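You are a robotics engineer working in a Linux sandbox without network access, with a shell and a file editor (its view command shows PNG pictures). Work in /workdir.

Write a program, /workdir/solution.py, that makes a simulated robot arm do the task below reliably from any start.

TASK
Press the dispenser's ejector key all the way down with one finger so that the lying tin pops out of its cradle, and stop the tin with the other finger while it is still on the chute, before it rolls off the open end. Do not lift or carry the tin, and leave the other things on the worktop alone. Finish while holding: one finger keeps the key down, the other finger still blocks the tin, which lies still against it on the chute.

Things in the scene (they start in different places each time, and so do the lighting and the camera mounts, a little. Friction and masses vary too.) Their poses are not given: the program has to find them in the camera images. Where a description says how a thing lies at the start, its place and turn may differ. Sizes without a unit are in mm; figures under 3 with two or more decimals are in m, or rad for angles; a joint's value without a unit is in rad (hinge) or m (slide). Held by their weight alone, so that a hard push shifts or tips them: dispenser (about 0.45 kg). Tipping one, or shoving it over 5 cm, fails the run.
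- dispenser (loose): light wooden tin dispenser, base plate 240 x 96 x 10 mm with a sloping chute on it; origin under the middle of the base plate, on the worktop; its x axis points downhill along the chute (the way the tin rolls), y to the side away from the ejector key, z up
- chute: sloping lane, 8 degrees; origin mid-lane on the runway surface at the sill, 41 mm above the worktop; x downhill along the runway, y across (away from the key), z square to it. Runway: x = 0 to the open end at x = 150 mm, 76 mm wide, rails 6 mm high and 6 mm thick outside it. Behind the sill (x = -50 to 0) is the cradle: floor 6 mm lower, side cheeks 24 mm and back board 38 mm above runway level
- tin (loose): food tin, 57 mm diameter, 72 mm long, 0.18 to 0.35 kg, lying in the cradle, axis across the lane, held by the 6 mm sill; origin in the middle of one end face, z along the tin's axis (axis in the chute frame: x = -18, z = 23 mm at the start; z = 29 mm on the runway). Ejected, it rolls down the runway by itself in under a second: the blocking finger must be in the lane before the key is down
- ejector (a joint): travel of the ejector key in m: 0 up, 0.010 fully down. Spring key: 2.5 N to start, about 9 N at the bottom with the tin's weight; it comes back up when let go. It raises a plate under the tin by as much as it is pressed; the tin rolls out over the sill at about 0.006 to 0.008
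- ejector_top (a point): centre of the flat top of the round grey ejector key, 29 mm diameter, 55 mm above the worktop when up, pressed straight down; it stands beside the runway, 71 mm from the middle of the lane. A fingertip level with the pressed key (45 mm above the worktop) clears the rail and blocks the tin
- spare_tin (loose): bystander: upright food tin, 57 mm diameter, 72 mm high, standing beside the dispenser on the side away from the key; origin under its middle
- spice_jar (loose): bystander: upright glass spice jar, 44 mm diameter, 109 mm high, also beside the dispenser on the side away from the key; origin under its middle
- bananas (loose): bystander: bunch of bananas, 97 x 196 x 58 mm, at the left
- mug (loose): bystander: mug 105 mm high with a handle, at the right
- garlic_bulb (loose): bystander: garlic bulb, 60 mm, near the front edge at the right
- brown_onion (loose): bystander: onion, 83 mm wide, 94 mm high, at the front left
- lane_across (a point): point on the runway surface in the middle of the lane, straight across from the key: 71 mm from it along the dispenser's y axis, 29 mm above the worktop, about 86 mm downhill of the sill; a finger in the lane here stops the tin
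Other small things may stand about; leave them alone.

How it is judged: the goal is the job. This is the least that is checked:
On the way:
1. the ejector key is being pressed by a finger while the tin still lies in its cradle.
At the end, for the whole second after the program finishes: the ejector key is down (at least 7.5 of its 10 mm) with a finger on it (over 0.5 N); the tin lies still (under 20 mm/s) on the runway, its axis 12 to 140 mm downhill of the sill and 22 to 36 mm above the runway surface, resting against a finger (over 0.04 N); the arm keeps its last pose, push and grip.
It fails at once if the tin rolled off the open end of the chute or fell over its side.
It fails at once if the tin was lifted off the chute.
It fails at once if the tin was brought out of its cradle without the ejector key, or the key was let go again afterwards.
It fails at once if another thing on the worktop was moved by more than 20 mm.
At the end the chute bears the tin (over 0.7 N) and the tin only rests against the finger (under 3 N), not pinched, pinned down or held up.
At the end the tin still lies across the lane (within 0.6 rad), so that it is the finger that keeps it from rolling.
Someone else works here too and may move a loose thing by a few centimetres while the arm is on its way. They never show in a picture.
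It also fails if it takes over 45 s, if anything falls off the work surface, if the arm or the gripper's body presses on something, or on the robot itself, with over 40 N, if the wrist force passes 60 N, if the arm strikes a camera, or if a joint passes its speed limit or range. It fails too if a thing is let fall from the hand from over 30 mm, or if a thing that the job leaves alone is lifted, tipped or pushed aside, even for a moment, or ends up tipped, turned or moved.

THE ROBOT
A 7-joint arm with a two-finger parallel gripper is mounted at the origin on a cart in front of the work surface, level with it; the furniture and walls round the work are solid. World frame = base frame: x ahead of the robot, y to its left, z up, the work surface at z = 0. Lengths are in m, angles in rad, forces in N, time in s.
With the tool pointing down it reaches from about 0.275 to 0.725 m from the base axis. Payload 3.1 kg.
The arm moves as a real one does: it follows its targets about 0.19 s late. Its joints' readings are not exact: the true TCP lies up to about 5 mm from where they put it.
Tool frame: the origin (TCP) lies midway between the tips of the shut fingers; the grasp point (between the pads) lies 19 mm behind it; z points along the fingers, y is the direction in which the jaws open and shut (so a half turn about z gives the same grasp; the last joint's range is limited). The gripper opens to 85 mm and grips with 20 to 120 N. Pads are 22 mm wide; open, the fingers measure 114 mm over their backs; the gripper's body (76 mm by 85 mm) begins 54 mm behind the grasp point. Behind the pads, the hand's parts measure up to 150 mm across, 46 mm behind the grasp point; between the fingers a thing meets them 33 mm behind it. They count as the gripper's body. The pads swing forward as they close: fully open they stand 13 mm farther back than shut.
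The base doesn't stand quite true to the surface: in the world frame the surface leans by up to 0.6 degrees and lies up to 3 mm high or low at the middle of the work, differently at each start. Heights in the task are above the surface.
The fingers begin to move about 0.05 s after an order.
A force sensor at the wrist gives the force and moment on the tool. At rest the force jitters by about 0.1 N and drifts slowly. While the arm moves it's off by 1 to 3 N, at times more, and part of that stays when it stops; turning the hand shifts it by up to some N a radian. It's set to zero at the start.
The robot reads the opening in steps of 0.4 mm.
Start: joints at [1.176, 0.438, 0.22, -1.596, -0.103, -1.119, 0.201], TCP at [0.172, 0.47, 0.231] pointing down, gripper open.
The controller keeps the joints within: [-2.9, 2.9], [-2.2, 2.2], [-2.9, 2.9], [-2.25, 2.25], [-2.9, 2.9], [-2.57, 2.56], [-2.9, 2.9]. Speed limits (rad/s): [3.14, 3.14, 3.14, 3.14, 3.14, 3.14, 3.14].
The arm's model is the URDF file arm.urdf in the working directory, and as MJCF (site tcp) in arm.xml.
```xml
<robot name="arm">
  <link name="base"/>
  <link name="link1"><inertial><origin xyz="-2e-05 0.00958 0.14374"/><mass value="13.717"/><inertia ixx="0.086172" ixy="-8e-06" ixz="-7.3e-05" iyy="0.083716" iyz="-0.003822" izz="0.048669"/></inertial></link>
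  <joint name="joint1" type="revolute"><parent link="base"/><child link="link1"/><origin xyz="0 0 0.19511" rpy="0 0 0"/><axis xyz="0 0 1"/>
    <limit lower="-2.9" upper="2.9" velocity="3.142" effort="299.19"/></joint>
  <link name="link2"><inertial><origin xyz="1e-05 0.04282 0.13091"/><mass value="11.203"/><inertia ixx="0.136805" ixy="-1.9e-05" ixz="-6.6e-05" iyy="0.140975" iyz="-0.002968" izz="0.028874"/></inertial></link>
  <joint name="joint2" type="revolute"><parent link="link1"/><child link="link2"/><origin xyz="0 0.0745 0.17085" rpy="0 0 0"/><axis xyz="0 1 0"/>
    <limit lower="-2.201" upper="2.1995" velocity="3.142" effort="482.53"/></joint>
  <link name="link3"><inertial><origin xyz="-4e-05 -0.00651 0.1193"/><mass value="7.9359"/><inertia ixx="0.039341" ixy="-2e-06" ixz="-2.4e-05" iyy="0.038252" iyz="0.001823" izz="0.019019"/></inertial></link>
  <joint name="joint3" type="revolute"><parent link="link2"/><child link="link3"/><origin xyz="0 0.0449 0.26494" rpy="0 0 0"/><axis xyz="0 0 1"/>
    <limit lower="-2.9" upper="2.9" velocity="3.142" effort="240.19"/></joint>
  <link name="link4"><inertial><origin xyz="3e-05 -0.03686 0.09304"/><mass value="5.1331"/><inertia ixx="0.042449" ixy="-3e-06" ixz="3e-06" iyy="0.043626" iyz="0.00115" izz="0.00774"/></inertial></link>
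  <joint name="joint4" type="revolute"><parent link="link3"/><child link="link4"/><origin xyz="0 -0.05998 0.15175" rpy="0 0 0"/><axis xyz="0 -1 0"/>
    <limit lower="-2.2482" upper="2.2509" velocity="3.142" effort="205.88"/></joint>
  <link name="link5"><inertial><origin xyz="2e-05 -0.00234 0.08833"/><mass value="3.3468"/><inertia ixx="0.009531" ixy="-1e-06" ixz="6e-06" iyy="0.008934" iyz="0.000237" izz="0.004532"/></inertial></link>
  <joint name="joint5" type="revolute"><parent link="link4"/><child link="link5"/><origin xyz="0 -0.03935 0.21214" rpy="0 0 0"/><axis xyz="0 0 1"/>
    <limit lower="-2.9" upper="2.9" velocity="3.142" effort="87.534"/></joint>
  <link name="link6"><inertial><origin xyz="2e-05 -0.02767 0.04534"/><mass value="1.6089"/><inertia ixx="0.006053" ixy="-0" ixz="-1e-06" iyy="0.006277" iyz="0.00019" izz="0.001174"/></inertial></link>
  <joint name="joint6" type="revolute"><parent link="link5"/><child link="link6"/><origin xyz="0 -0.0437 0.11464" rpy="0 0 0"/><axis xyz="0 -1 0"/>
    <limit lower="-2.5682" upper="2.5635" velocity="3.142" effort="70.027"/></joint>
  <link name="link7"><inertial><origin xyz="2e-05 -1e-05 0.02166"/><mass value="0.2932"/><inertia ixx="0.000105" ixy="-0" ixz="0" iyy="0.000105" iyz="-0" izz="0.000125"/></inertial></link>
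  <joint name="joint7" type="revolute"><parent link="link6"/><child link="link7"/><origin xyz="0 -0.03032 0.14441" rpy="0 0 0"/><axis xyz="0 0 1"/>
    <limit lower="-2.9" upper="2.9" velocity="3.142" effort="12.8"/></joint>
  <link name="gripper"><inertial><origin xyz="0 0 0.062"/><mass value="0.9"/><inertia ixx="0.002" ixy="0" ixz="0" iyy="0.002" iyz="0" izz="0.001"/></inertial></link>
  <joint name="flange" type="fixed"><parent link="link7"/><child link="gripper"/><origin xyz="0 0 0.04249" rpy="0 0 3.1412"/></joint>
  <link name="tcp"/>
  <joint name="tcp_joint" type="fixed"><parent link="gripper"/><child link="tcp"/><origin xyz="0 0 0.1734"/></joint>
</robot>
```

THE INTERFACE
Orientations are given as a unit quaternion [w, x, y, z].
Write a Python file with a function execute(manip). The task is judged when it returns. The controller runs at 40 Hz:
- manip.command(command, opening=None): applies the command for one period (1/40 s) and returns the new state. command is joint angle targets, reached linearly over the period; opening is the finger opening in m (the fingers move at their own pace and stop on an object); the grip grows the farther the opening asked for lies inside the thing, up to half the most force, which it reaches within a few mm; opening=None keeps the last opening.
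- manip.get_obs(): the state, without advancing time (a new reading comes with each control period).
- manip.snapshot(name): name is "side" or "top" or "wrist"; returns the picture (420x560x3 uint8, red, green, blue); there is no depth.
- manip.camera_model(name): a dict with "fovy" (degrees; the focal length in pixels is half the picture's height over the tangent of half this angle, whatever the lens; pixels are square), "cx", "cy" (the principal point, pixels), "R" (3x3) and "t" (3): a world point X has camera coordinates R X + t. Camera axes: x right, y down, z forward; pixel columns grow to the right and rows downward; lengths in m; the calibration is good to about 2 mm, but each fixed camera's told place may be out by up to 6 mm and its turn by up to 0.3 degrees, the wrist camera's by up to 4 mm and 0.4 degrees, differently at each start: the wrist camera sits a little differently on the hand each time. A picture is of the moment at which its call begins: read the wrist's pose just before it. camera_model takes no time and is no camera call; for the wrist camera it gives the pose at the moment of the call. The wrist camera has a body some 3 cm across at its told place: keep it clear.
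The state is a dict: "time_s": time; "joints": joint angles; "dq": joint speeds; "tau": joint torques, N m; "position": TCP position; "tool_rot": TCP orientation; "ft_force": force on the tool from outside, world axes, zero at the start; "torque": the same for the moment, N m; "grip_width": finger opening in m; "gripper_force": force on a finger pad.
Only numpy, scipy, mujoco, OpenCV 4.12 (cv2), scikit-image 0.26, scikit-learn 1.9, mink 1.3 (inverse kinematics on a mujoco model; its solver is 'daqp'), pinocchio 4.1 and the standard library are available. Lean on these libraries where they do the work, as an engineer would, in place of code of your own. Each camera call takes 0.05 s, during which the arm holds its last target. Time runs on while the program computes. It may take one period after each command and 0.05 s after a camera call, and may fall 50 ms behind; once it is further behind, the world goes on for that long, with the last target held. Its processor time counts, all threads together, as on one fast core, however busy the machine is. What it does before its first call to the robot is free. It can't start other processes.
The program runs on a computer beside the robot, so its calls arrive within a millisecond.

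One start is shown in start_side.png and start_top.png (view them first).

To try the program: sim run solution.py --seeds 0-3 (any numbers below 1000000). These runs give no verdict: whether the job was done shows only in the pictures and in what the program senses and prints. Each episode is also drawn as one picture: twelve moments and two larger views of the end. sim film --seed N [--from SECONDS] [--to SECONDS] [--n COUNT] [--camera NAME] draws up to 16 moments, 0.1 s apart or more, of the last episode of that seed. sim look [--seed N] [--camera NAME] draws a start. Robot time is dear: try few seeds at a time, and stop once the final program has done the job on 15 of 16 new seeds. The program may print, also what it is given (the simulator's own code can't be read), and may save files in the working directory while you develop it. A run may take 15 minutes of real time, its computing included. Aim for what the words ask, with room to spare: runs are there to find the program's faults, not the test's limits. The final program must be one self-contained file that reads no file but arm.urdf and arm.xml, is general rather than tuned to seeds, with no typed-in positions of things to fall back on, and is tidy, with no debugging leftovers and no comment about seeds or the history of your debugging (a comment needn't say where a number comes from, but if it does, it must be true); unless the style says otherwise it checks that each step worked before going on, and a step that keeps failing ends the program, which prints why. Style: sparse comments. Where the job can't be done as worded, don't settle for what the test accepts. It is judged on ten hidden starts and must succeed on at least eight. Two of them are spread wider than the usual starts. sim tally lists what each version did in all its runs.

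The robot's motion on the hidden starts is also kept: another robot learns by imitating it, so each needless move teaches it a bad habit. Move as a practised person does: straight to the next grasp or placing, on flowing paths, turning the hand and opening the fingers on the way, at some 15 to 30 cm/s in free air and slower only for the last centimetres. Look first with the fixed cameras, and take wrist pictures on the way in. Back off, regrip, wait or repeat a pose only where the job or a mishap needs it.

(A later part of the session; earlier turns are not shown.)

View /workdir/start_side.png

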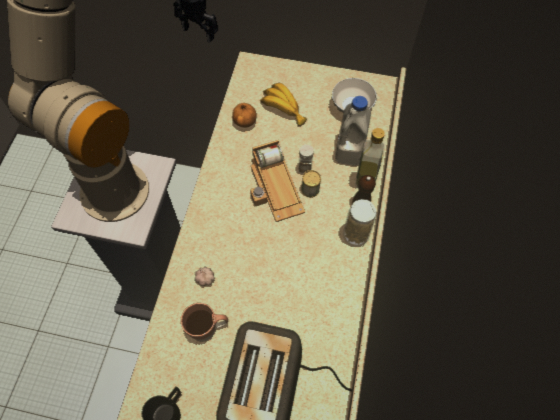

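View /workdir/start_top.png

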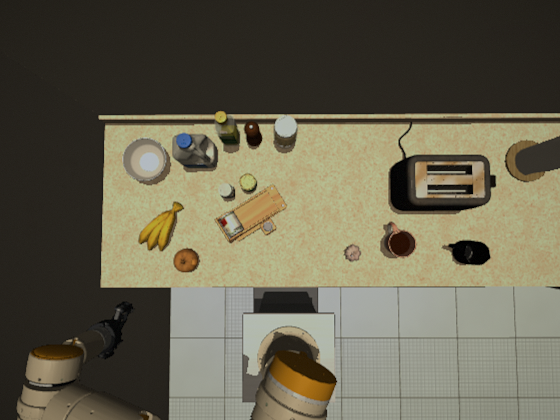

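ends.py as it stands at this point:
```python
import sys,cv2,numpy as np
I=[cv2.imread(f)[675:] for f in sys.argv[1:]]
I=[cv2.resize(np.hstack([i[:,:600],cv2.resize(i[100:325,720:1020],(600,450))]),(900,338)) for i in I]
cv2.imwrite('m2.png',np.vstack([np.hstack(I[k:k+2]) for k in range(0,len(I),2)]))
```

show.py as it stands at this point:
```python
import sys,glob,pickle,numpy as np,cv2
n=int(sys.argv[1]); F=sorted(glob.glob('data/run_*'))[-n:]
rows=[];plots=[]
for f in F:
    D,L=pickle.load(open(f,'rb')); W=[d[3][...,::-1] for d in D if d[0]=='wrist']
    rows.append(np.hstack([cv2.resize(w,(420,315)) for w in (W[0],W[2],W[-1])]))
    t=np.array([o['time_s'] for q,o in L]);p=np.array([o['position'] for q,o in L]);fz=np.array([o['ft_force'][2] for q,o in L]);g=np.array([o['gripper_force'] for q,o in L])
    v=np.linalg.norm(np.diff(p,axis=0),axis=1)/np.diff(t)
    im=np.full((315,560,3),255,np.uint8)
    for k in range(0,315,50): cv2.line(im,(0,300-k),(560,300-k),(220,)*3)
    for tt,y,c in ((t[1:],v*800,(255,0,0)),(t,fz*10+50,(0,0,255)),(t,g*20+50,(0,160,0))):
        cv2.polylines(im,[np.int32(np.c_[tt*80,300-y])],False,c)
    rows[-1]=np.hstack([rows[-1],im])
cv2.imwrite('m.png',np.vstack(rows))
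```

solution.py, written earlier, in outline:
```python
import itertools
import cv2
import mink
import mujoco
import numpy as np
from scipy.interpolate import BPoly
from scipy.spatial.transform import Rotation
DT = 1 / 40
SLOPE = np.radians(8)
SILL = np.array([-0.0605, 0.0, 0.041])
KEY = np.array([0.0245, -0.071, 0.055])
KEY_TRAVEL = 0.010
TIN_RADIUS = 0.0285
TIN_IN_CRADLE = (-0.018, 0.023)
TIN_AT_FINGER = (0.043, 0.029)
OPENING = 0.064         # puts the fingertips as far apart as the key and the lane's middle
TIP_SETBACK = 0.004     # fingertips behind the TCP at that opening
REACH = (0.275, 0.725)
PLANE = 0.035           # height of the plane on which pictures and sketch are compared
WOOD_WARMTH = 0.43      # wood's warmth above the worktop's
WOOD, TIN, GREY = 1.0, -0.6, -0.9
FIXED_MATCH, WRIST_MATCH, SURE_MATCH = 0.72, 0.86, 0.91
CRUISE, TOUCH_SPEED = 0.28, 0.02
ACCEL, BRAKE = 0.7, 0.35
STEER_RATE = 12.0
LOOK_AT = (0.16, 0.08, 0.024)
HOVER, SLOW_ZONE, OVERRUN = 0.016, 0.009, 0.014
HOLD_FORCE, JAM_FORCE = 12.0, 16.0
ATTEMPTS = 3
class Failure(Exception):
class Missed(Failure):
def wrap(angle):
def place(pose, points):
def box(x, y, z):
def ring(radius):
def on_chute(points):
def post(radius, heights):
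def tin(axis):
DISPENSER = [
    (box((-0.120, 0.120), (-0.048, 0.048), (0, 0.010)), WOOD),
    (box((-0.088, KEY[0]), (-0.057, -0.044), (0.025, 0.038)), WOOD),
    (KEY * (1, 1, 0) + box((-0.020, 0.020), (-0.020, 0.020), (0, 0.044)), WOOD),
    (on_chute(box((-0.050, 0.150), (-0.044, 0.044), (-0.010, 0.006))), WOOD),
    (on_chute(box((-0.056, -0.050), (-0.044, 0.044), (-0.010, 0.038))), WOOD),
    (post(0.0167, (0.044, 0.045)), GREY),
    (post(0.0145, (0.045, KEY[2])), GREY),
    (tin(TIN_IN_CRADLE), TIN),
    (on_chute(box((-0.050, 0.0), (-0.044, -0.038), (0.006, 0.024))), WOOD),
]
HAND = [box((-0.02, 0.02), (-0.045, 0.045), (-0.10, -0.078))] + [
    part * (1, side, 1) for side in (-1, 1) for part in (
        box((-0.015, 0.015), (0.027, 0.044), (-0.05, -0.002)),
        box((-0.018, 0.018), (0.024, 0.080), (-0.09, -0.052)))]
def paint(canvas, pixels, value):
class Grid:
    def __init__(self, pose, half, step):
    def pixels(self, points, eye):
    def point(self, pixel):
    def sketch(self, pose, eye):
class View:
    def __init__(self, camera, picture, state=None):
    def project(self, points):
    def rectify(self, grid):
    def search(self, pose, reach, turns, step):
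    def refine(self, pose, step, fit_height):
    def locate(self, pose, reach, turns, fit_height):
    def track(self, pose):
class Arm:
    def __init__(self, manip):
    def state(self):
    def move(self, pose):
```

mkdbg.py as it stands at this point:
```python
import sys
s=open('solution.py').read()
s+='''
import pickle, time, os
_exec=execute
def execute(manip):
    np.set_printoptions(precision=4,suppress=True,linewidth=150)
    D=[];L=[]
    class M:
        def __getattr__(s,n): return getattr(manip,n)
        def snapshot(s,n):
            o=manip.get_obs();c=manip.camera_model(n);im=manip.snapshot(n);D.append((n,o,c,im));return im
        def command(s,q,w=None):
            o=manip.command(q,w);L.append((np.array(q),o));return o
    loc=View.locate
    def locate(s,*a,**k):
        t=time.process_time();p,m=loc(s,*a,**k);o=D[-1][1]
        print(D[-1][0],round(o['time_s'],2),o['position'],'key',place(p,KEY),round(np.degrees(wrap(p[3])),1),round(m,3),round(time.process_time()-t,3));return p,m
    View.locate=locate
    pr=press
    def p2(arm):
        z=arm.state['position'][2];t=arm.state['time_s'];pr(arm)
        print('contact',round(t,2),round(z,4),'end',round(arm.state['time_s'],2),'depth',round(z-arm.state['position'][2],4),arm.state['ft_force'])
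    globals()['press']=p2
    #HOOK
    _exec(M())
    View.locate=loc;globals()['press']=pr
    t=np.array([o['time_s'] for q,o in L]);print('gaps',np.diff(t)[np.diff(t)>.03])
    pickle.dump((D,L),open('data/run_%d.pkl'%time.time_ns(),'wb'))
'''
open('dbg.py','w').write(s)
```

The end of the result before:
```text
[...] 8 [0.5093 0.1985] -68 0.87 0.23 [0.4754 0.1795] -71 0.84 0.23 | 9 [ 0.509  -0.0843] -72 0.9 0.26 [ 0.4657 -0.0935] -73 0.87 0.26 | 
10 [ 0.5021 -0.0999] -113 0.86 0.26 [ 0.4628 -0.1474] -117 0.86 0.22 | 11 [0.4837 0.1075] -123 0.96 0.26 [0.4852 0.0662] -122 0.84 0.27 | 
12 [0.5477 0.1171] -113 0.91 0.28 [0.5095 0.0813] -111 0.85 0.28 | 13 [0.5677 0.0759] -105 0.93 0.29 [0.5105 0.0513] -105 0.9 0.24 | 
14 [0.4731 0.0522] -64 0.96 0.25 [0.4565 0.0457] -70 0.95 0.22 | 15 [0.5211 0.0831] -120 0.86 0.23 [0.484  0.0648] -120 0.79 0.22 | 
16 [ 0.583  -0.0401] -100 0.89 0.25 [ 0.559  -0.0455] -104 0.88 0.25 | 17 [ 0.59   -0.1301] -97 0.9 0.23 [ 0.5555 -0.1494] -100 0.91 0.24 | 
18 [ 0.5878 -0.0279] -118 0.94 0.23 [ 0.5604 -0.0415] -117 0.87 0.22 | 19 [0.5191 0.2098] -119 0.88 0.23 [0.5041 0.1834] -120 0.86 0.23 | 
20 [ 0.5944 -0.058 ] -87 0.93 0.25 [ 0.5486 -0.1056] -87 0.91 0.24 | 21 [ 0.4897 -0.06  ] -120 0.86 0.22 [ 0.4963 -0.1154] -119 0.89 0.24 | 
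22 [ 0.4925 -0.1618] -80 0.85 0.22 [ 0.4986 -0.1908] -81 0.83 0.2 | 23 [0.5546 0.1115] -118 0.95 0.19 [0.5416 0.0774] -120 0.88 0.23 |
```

```bash
cd /workdir; sim run solution.py --seeds 2000-2007 --film | grep -v -e printed -e drawn; python ends.py pics/film_*_200?.png
```

View /workdir/m2.png

```text
seed 2000: ran (6.1 s, 0.38 s of it while the program computed)
  peaks (forces smoothed over 0.04 s; joint_speed as a share of its limit): {'wrist_N': 12.9, 'joint_speed': 0.28}
    Done: the key is held down and the tin rests against the other finger.
seed 2001: ran (6.87 s, 0.45 s of it while the program computed)
  peaks (forces smoothed over 0.04 s; joint_speed as a share of its limit): {'wrist_N': 12.13, 'joint_speed': 0.37}
    Done: the key is held down and the tin rests against the other finger.
seed 2002: ran (5.58 s, 0.28 s of it while the program computed)
  peaks (forces smoothed over 0.04 s; joint_speed as a share of its limit): {'wrist_N': 15.24, 'joint_speed': 0.2}
    Done: the key is held down and the tin rests against the other finger.
seed 2003: ran (5.86 s, 0.66 s of it while the program computed)
  peaks (forces smoothed over 0.04 s; joint_speed as a share of its limit): {'wrist_N': 13.93, 'joint_speed': 0.4}
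    Done: the key is held down and the tin rests against the other finger.
seed 2004: ran (7.07 s, 0.42 s of it while the program computed)
  peaks (forces smoothed over 0.04 s; joint_speed as a share of its limit): {'wrist_N': 11.7, 'joint_speed': 0.31}
    Done: the key is held down and the tin rests against the other finger.
seed 2005: ran (6.52 s, 0.57 s of it while the program computed)
  peaks (forces smoothed over 0.04 s; joint_speed as a share of its limit): {'wrist_N': 13.22, 'joint_speed': 0.35}
    Done: the key is held down and the tin rests against the other finger.
seed 2006: ran (5.7 s, 0.17 s of it while the program computed)
  peaks (forces smoothed over 0.04 s; joint_speed as a share of its limit): {'wrist_N': 14.5, 'joint_speed': 0.25}
    Done: the key is held down and the tin rests against the other finger.
seed 2007: ran (6.27 s, 0.1 s of it while the program computed)
  peaks (forces smoothed over 0.04 s; joint_speed as a share of its limit): {'wrist_N': 11.78, 'joint_speed': 0.57}
    Done: the key is held down and the tin rests against the other finger.
8 run
```

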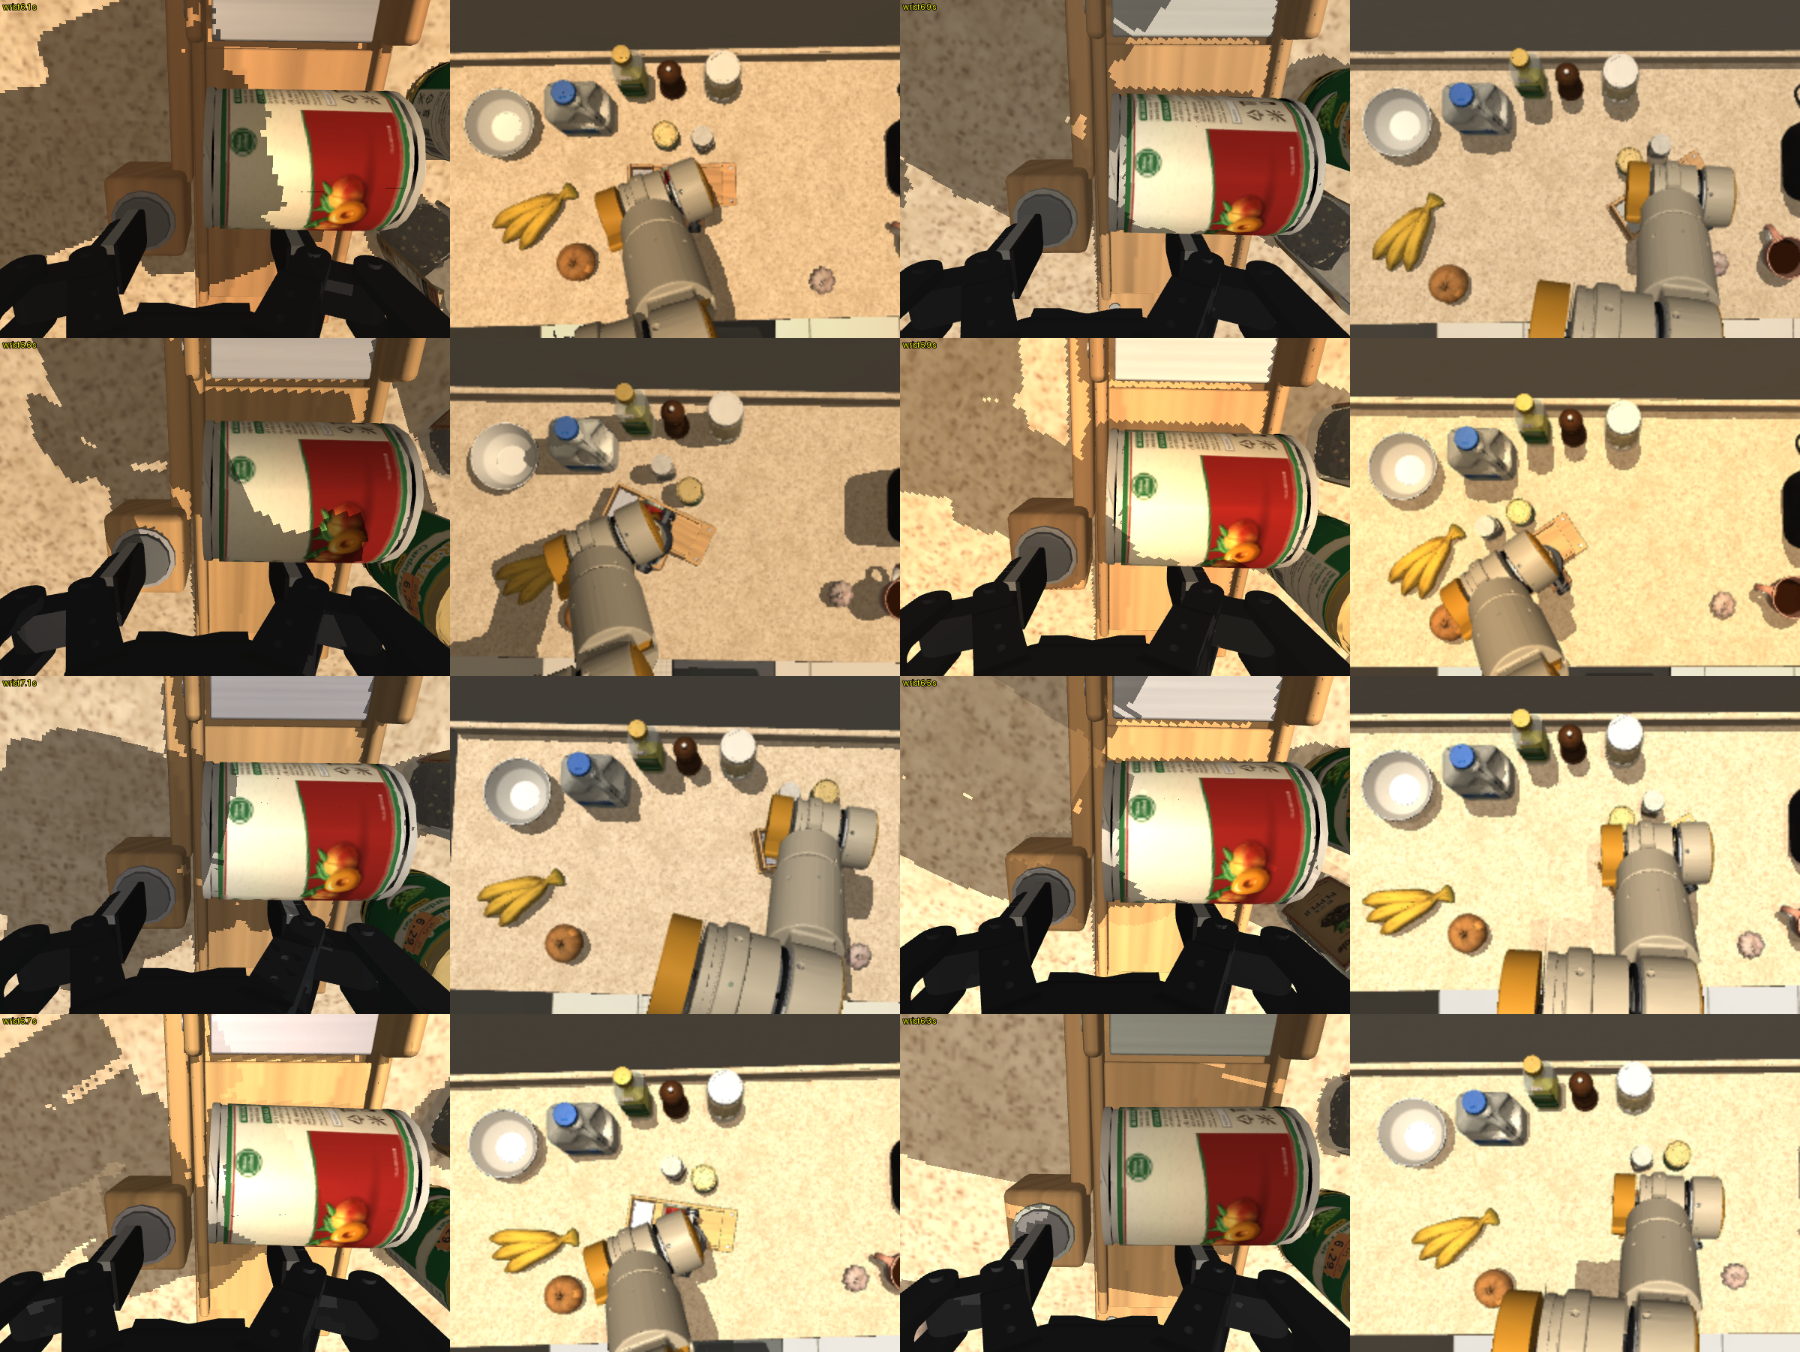

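```bash
cd /workdir; sed -i 's/View\.locate/View.track/g' mkdbg.py; sed -i "s/print('gaps'/print('first',t[0],'gaps'/" mkdbg.py; python mkdbg.py; sim run dbg.py --seeds 2003,2007; python show.py 2; python - <<'E'
import pickle,glob,numpy as np
np.set_printoptions(precision=2,suppress=True,linewidth=150)
for f in sorted(glob.glob('/workdir/data/run_*'))[-2:]:
    D,L=pickle.load(open(f,'rb')); dq=np.array([o['dq'] for q,o in L]); print(np.abs(dq).max(0),[round(L[i][1]['time_s'],2) for i in np.abs(dq).argmax(0)],L[-1][0]); print(dq[20:110:3,6])
E
```

View /workdir/m.png

```text
seed 2003: ran (5.45 s, 0.12 s of it while the program computed)
  peaks (forces smoothed over 0.04 s; joint_speed as a share of its limit): {'wrist_N': 12.29, 'joint_speed': 0.4}
  printed:
    wrist 1.68 [0.3902 0.2476 0.2076] key [0.4338 0.1412 0.0356] -55.2 0.934 0.032
    wrist 1.98 [0.4421 0.1941 0.1572] key [0.4327 0.1451 0.0434] -55.4 0.952 0.032
    wrist 2.33 [0.4635 0.1704 0.0868] key [0.4329 0.1447 0.0442] -55.0 0.962 0.028
    contact 2.98 0.0442 end 3.95 depth 0.0099 [-0.4393 -1.5147 11.2985]
    Done: the key is held down and the tin rests against the other finger.
    first 0.2 gaps [0.075 0.075 0.075 0.075]
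seed 2007: ran (6.15 s, 0.05 s of it while the program computed)
  peaks (forces smoothed over 0.04 s; joint_speed as a share of its limit): {'wrist_N': 12.12, 'joint_speed': 0.32}
  printed:
    wrist 2.38 [0.4302 0.008  0.1922] key [ 0.4543 -0.1106  0.0423] -78.9 0.95 0.024
    wrist 2.67 [ 0.4671 -0.0598  0.1502] key [ 0.454  -0.1064  0.0453] -79.4 0.957 0.032
    wrist 3.0 [ 0.4841 -0.0973  0.0893] key [ 0.4532 -0.1071  0.0429] -78.5 0.969 0.02
    contact 3.52 0.0465 end 4.65 depth 0.0098 [-1.3525 -0.7382 11.128 ]
    Done: the key is held down and the tin rests against the other finger.
    first 0.125 gaps [0.075 0.075 0.075 0.075]
seed 2003 drawn, picture: /workdir/pics/film_29_2003.png
seed 2007 drawn, picture: /workdir/pics/film_29_2007.png
2 run
[0.61 0.5  0.06 0.26 0.17 0.55 1.26] [1.52, 2.05, 0.8, 0.72, 2.05, 2.05, 1.18] [ 0.33  0.74  0.17 -1.82 -0.2  -0.6  -1.55]
[-1.01 -1.12 -1.18 -1.22 -1.24 -1.25 -1.26 -1.26 -1.25 -1.24 -1.22 -1.2  -1.16 -1.11 -0.98 -0.89 -0.73 -0.41 -0.25 -0.13 -0.05 -0.   -0.   -0.
 -0.   -0.    0.02  0.01  0.01  0.01]
[0.68 0.52 0.19 0.41 0.11 0.35 1.01] [2.05, 2.62, 1.07, 0.68, 0.68, 2.75, 1.62] [-0.12  0.78  0.04 -1.72 -0.05 -0.64 -1.83]
[-0.66 -0.74 -0.79 -0.83 -0.86 -0.89 -0.91 -0.94 -0.95 -0.97 -0.99 -1.   -1.01 -1.01 -1.01 -1.01 -0.99 -0.98 -0.96 -0.93 -0.9  -0.86 -0.82 -0.77
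 -0.65 -0.66 -0.59 -0.39 -0.26 -0.15]
```

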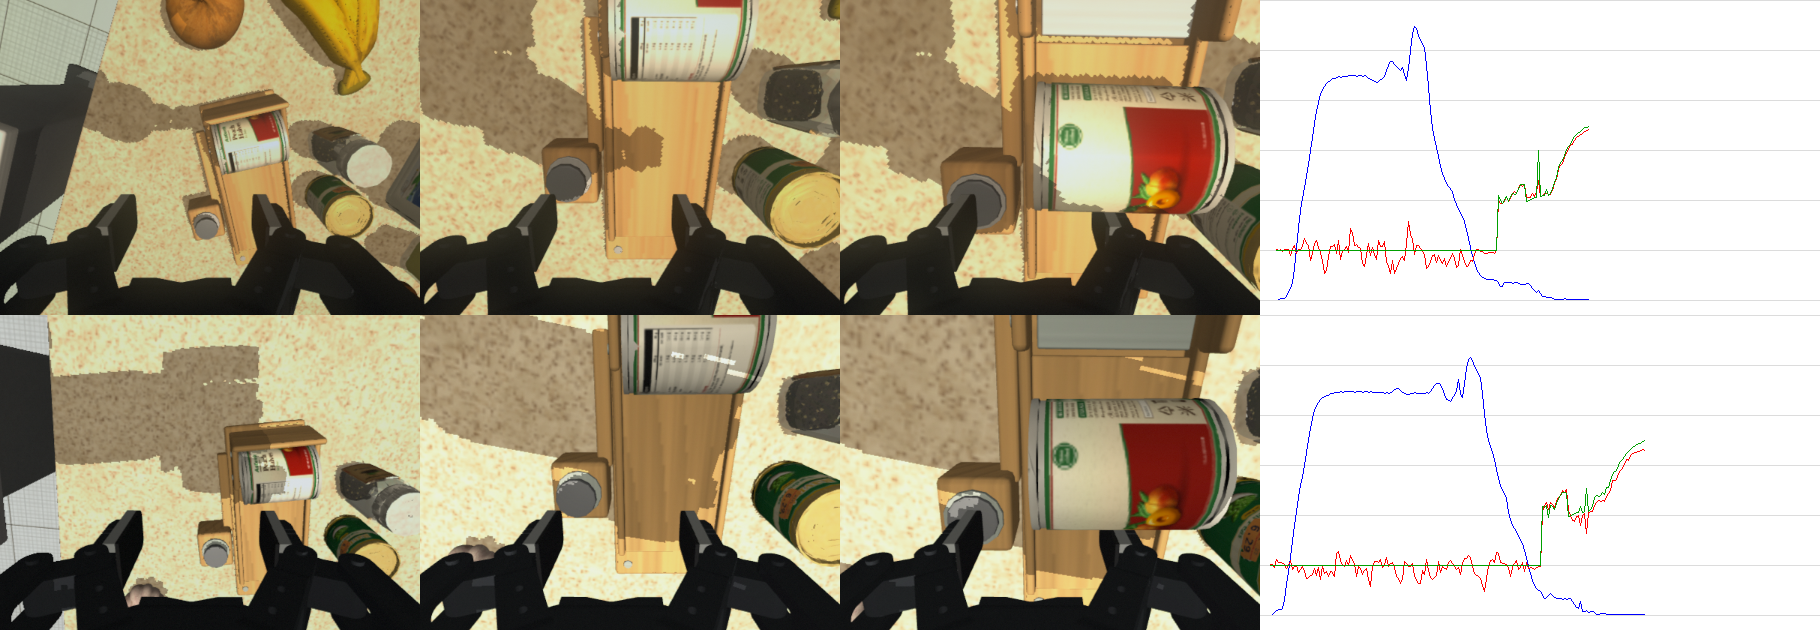

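```bash
cd /workdir; python - <<'E'
import pickle,glob,numpy as np
np.set_printoptions(precision=2,suppress=True,linewidth=170)
for f in sorted(glob.glob('/workdir/data/run_*')):
    D,L=pickle.load(open(f,'rb')); t=np.array([o['time_s'] for q,o in L]); g=np.diff(t)
    if g.max()>.1:
        i=np.argmax(g>.1)
        for k in range(i-4,i+10): print(round(t[k],3),(L[k][0]-L[k-1][0])*40,L[k][1]['dq'])
        print(np.abs([o['dq'] for q,o in L]).max(0))
E
```

```text
2.617 [-0.72  0.41  0.17  0.33 -0.02  0.08 -0.82] [-0.78  0.37  0.12  0.31  0.02  0.06 -0.96]
2.642 [-0.71  0.42  0.18  0.33 -0.03  0.09 -0.8 ] [-0.77  0.38  0.13  0.32  0.01  0.06 -0.94]
2.667 [-0.7   0.42  0.18  0.33 -0.04  0.1  -0.77] [-0.77  0.38  0.14  0.32  0.    0.07 -0.92]
2.692 [-0.69  0.43  0.19  0.33 -0.04  0.11 -0.75] [-0.76  0.39  0.14  0.32 -0.    0.07 -0.9 ]
2.717 [-1.32  0.89  0.38  0.66 -0.1   0.25 -1.43] [-0.75  0.39  0.15  0.33  0.    0.07 -0.88]
2.858 [-1.34  1.12  0.45  0.58 -0.13  0.55 -1.47] [-0.52  0.33  0.12  0.23  0.    0.06 -0.52]
2.883 [-0.64  0.59  0.23  0.28 -0.08  0.32 -0.7 ] [-0.43  0.26  0.11  0.19  0.    0.05 -0.5 ]
2.908 [-0.6   0.57  0.22  0.27 -0.08  0.32 -0.64] [-0.4   0.23  0.12  0.18  0.01  0.08 -0.55]
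2.933 [-0.56  0.55  0.21  0.25 -0.08  0.31 -0.59] [-0.43  0.28  0.14  0.21 -0.    0.13 -0.56]
2.958 [-0.51  0.54  0.2   0.23 -0.08  0.31 -0.53] [-0.48  0.35  0.15  0.22 -0.02  0.18 -0.57]
2.983 [-0.47  0.52  0.19  0.21 -0.08  0.31 -0.48] [-0.51  0.41  0.17  0.23 -0.04  0.21 -0.58]
3.008 [-0.42  0.5   0.17  0.19 -0.08  0.32 -0.42] [-0.53  0.45  0.18  0.23 -0.06  0.23 -0.57]
3.033 [-0.38  0.48  0.16  0.17 -0.08  0.32 -0.38] [-0.52  0.47  0.19  0.25 -0.07  0.24 -0.56]
3.058 [-0.35  0.48  0.15  0.15 -0.08  0.34 -0.35] [-0.52  0.49  0.19  0.24 -0.07  0.26 -0.54]
[0.81 0.52 0.27 0.52 0.12 0.32 1.24]
```

```bash
cd /workdir; cat > t6.py <<'E'
from solution import *
import solution as S
class M:
    def __init__(s): s.Q=[]
    def get_obs(s): return dict(joints=np.array([1.176,0.438,0.22,-1.596,-0.103,-1.119,0.201]),gripper_force=0,ft_force=np.zeros(3))
    def command(s,q,w): s.Q.append(q.copy()); return s.get_obs()
class V:
    def track(s,p): return p.copy(),1
Arm.look=lambda s,n:V()
for x in (.42,.64):
 for y in (-.3,0,.28):
  o=[]
  for a in (-145,-90,-50,-35):
    m=M()
    try: approach(Arm(m),np.array([x,y,0,np.radians(a)]))
    except Failure as e: o.append((a,round(np.abs(np.diff(m.Q,axis=0)).max()*40,2).item(),'ok' if 'not meet' in str(e) else str(e)))
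  print(x,y,o)
E
python t6.py; sim run solution.py --seeds 2008-2015 --film | grep -v -e printed -e drawn; python ends.py pics/film_*_200[89].png pics/film_*_201?.png
```

View /workdir/m2.png

```text
0.42 -0.3 [(-145, 1.31, 'ok'), (-90, 1.24, 'ok'), (-50, 1.38, 'ok'), (-35, 2.8, 'ok')]
0.42 0 [(-145, 1.35, 'ok'), (-90, 1.79, 'ok'), (-50, 2.1, 'ok'), (-35, 2.21, 'ok')]
0.42 0.28 [(-145, 1.03, 'ok'), (-90, 1.42, 'ok'), (-50, 2.16, 'ok'), (-35, 2.43, 'ok')]
0.64 -0.3 [(-145, 1.41, 'ok'), (-90, 1.53, 'ok'), (-50, 1.76, 'ok'), (-35, 1.87, 'ok')]
0.64 0 [(-145, 0.92, 'ok'), (-90, 0.92, 'ok'), (-50, 1.19, 'ok'), (-35, 1.35, 'ok')]
0.64 0.28 [(-145, 1.01, 'ok'), (-90, 0.94, 'ok'), (-50, 1.41, 'ok'), (-35, 1.63, 'ok')]
seed 2008: ran (6.14 s, 0.47 s of it while the program computed)
  peaks (forces smoothed over 0.04 s; joint_speed as a share of its limit): {'wrist_N': 15.09, 'joint_speed': 0.22}
    Done: the key is held down and the tin rests against the other finger.
seed 2009: ran (5.63 s, 0.13 s of it while the program computed)
  peaks (forces smoothed over 0.04 s; joint_speed as a share of its limit): {'wrist_N': 15.48, 'joint_speed': 0.27}
    Done: the key is held down and the tin rests against the other finger.
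seed 2010: ran (6.77 s, 0.29 s of it while the program computed)
  peaks (forces smoothed over 0.04 s; joint_speed as a share of its limit): {'wrist_N': 12.14, 'joint_speed': 0.25}
    Done: the key is held down and the tin rests against the other finger.
seed 2011: ran (6.67 s, 0.38 s of it while the program computed)
  peaks (forces smoothed over 0.04 s; joint_speed as a share of its limit): {'wrist_N': 12.5, 'joint_speed': 0.27}
    Done: the key is held down and the tin rests against the other finger.
seed 2012: ran (6.53 s, 0.13 s of it while the program computed)
  peaks (forces smoothed over 0.04 s; joint_speed as a share of its limit): {'wrist_N': 13.41, 'joint_speed': 0.33}
    Done: the key is held down and the tin rests against the other finger.
seed 2013: ran (5.97 s, 0.09 s of it while the program computed)
  peaks (forces smoothed over 0.04 s; joint_speed as a share of its limit): {'wrist_N': 12.95, 'joint_speed': 0.36}
    Done: the key is held down and the tin rests against the other finger.
seed 2014: ran (5.63 s, 0.3 s of it while the program computed)
  peaks (forces smoothed over 0.04 s; joint_speed as a share of its limit): {'wrist_N': 12.69, 'joint_speed': 0.29}
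    Done: the key is held down and the tin rests against the other finger.
seed 2015: ran (5.95 s, 0.05 s of it while the program computed)
  peaks (forces smoothed over 0.04 s; joint_speed as a share of its limit): {'wrist_N': 14.28, 'joint_speed': 0.37}
    Done: the key is held down and the tin rests against the other finger.
8 run
```

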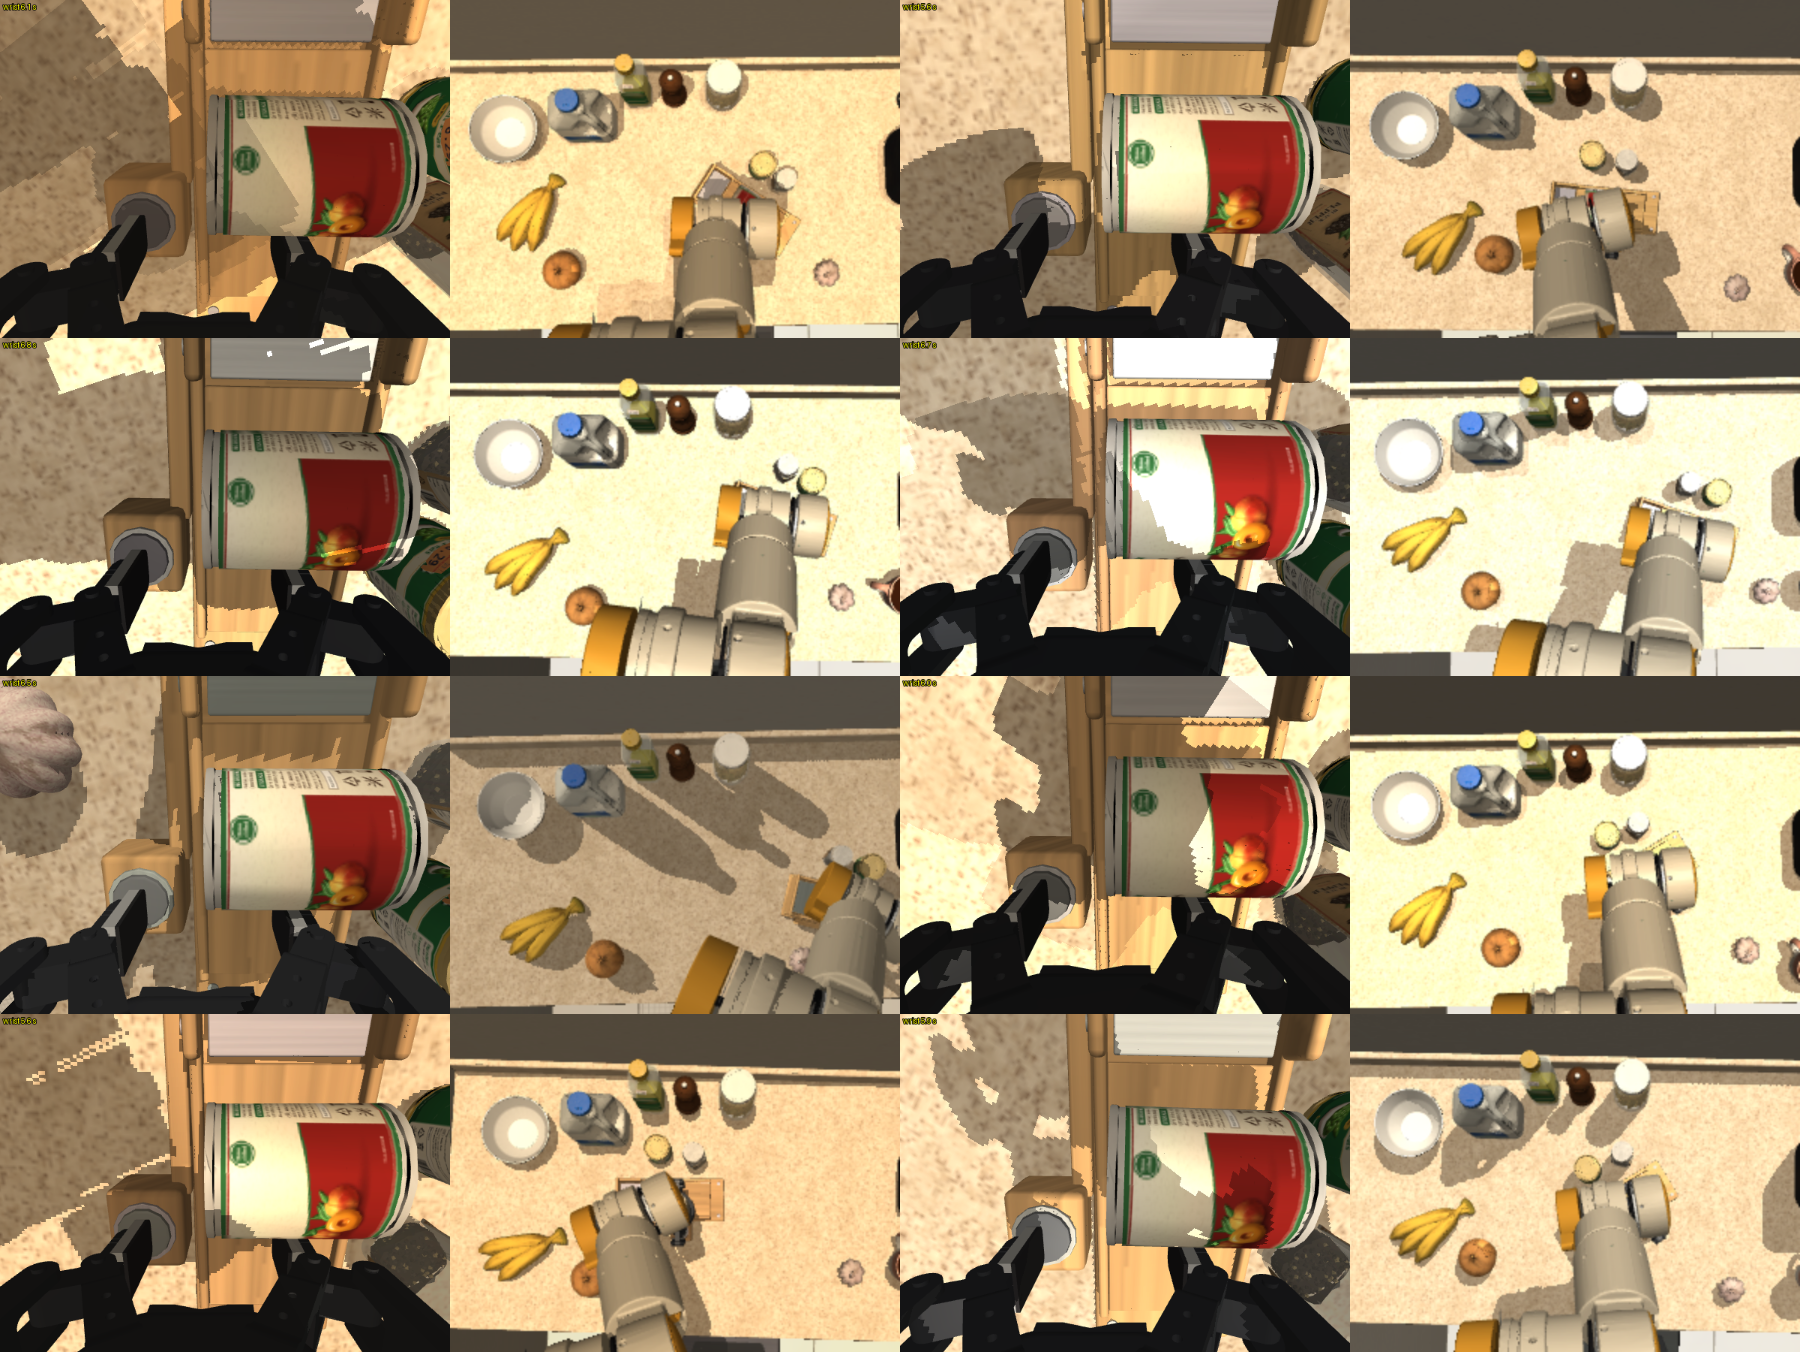

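```bash
cd /workdir; sim tally; rm -rf data __pycache__ t?.py dbg.py mkdbg.py late.py unseen.py probe.py tools.py show.py ends.py m.png m2.png; ls; python -B -c "import solution"; grep -n -i -e seed -e pickle solution.py
```

```text
version 1, probe.py: 1 runs, on seeds 0; peak wrist force 0 N, highest fall 0 mm, largest shift of a thing to be left alone 0 mm
version 2, probe.py: 1 runs, on seeds 0; peak wrist force 40 N, highest fall 0 mm, largest shift of a thing to be left alone 0 mm
version 3, dbg.py: 4 runs, on seeds 6,8,11,22; peak wrist force 13 N, highest fall 0 mm, largest shift of a thing to be left alone 0 mm
version 4, late.py: 1 runs, on seeds 3; peak wrist force 14 N, highest fall 0 mm, largest shift of a thing to be left alone 0 mm
version 5, unseen.py: 1 runs, on seeds 3; peak wrist force 15 N, highest fall 0 mm, largest shift of a thing to be left alone 0 mm
version 6, unseen.py: 1 runs, on seeds 3; peak wrist force 13 N, highest fall 0 mm, largest shift of a thing to be left alone 0 mm
version 7, solution.py: 8 runs, on seeds 1000-1007; peak wrist force 16 N, highest fall 0 mm, largest shift of a thing to be left alone 0 mm
version 8, dbg.py: 2 runs, on seeds 1001,1003; peak wrist force 12 N, highest fall 0 mm, largest shift of a thing to be left alone 0 mm
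version 9, solution.py as it stands: 16 runs, on seeds 2000-2015; peak wrist force 16 N, highest fall 0 mm, largest shift of a thing to be left alone 0 mm
version 10, dbg.py: 2 runs, on seeds 2003,2007; peak wrist force 12 N, highest fall 0 mm, largest shift of a thing to be left alone 0 mm
arm.urdf
arm.xml
pics
solution.py
start_side.png
start_top.png
```

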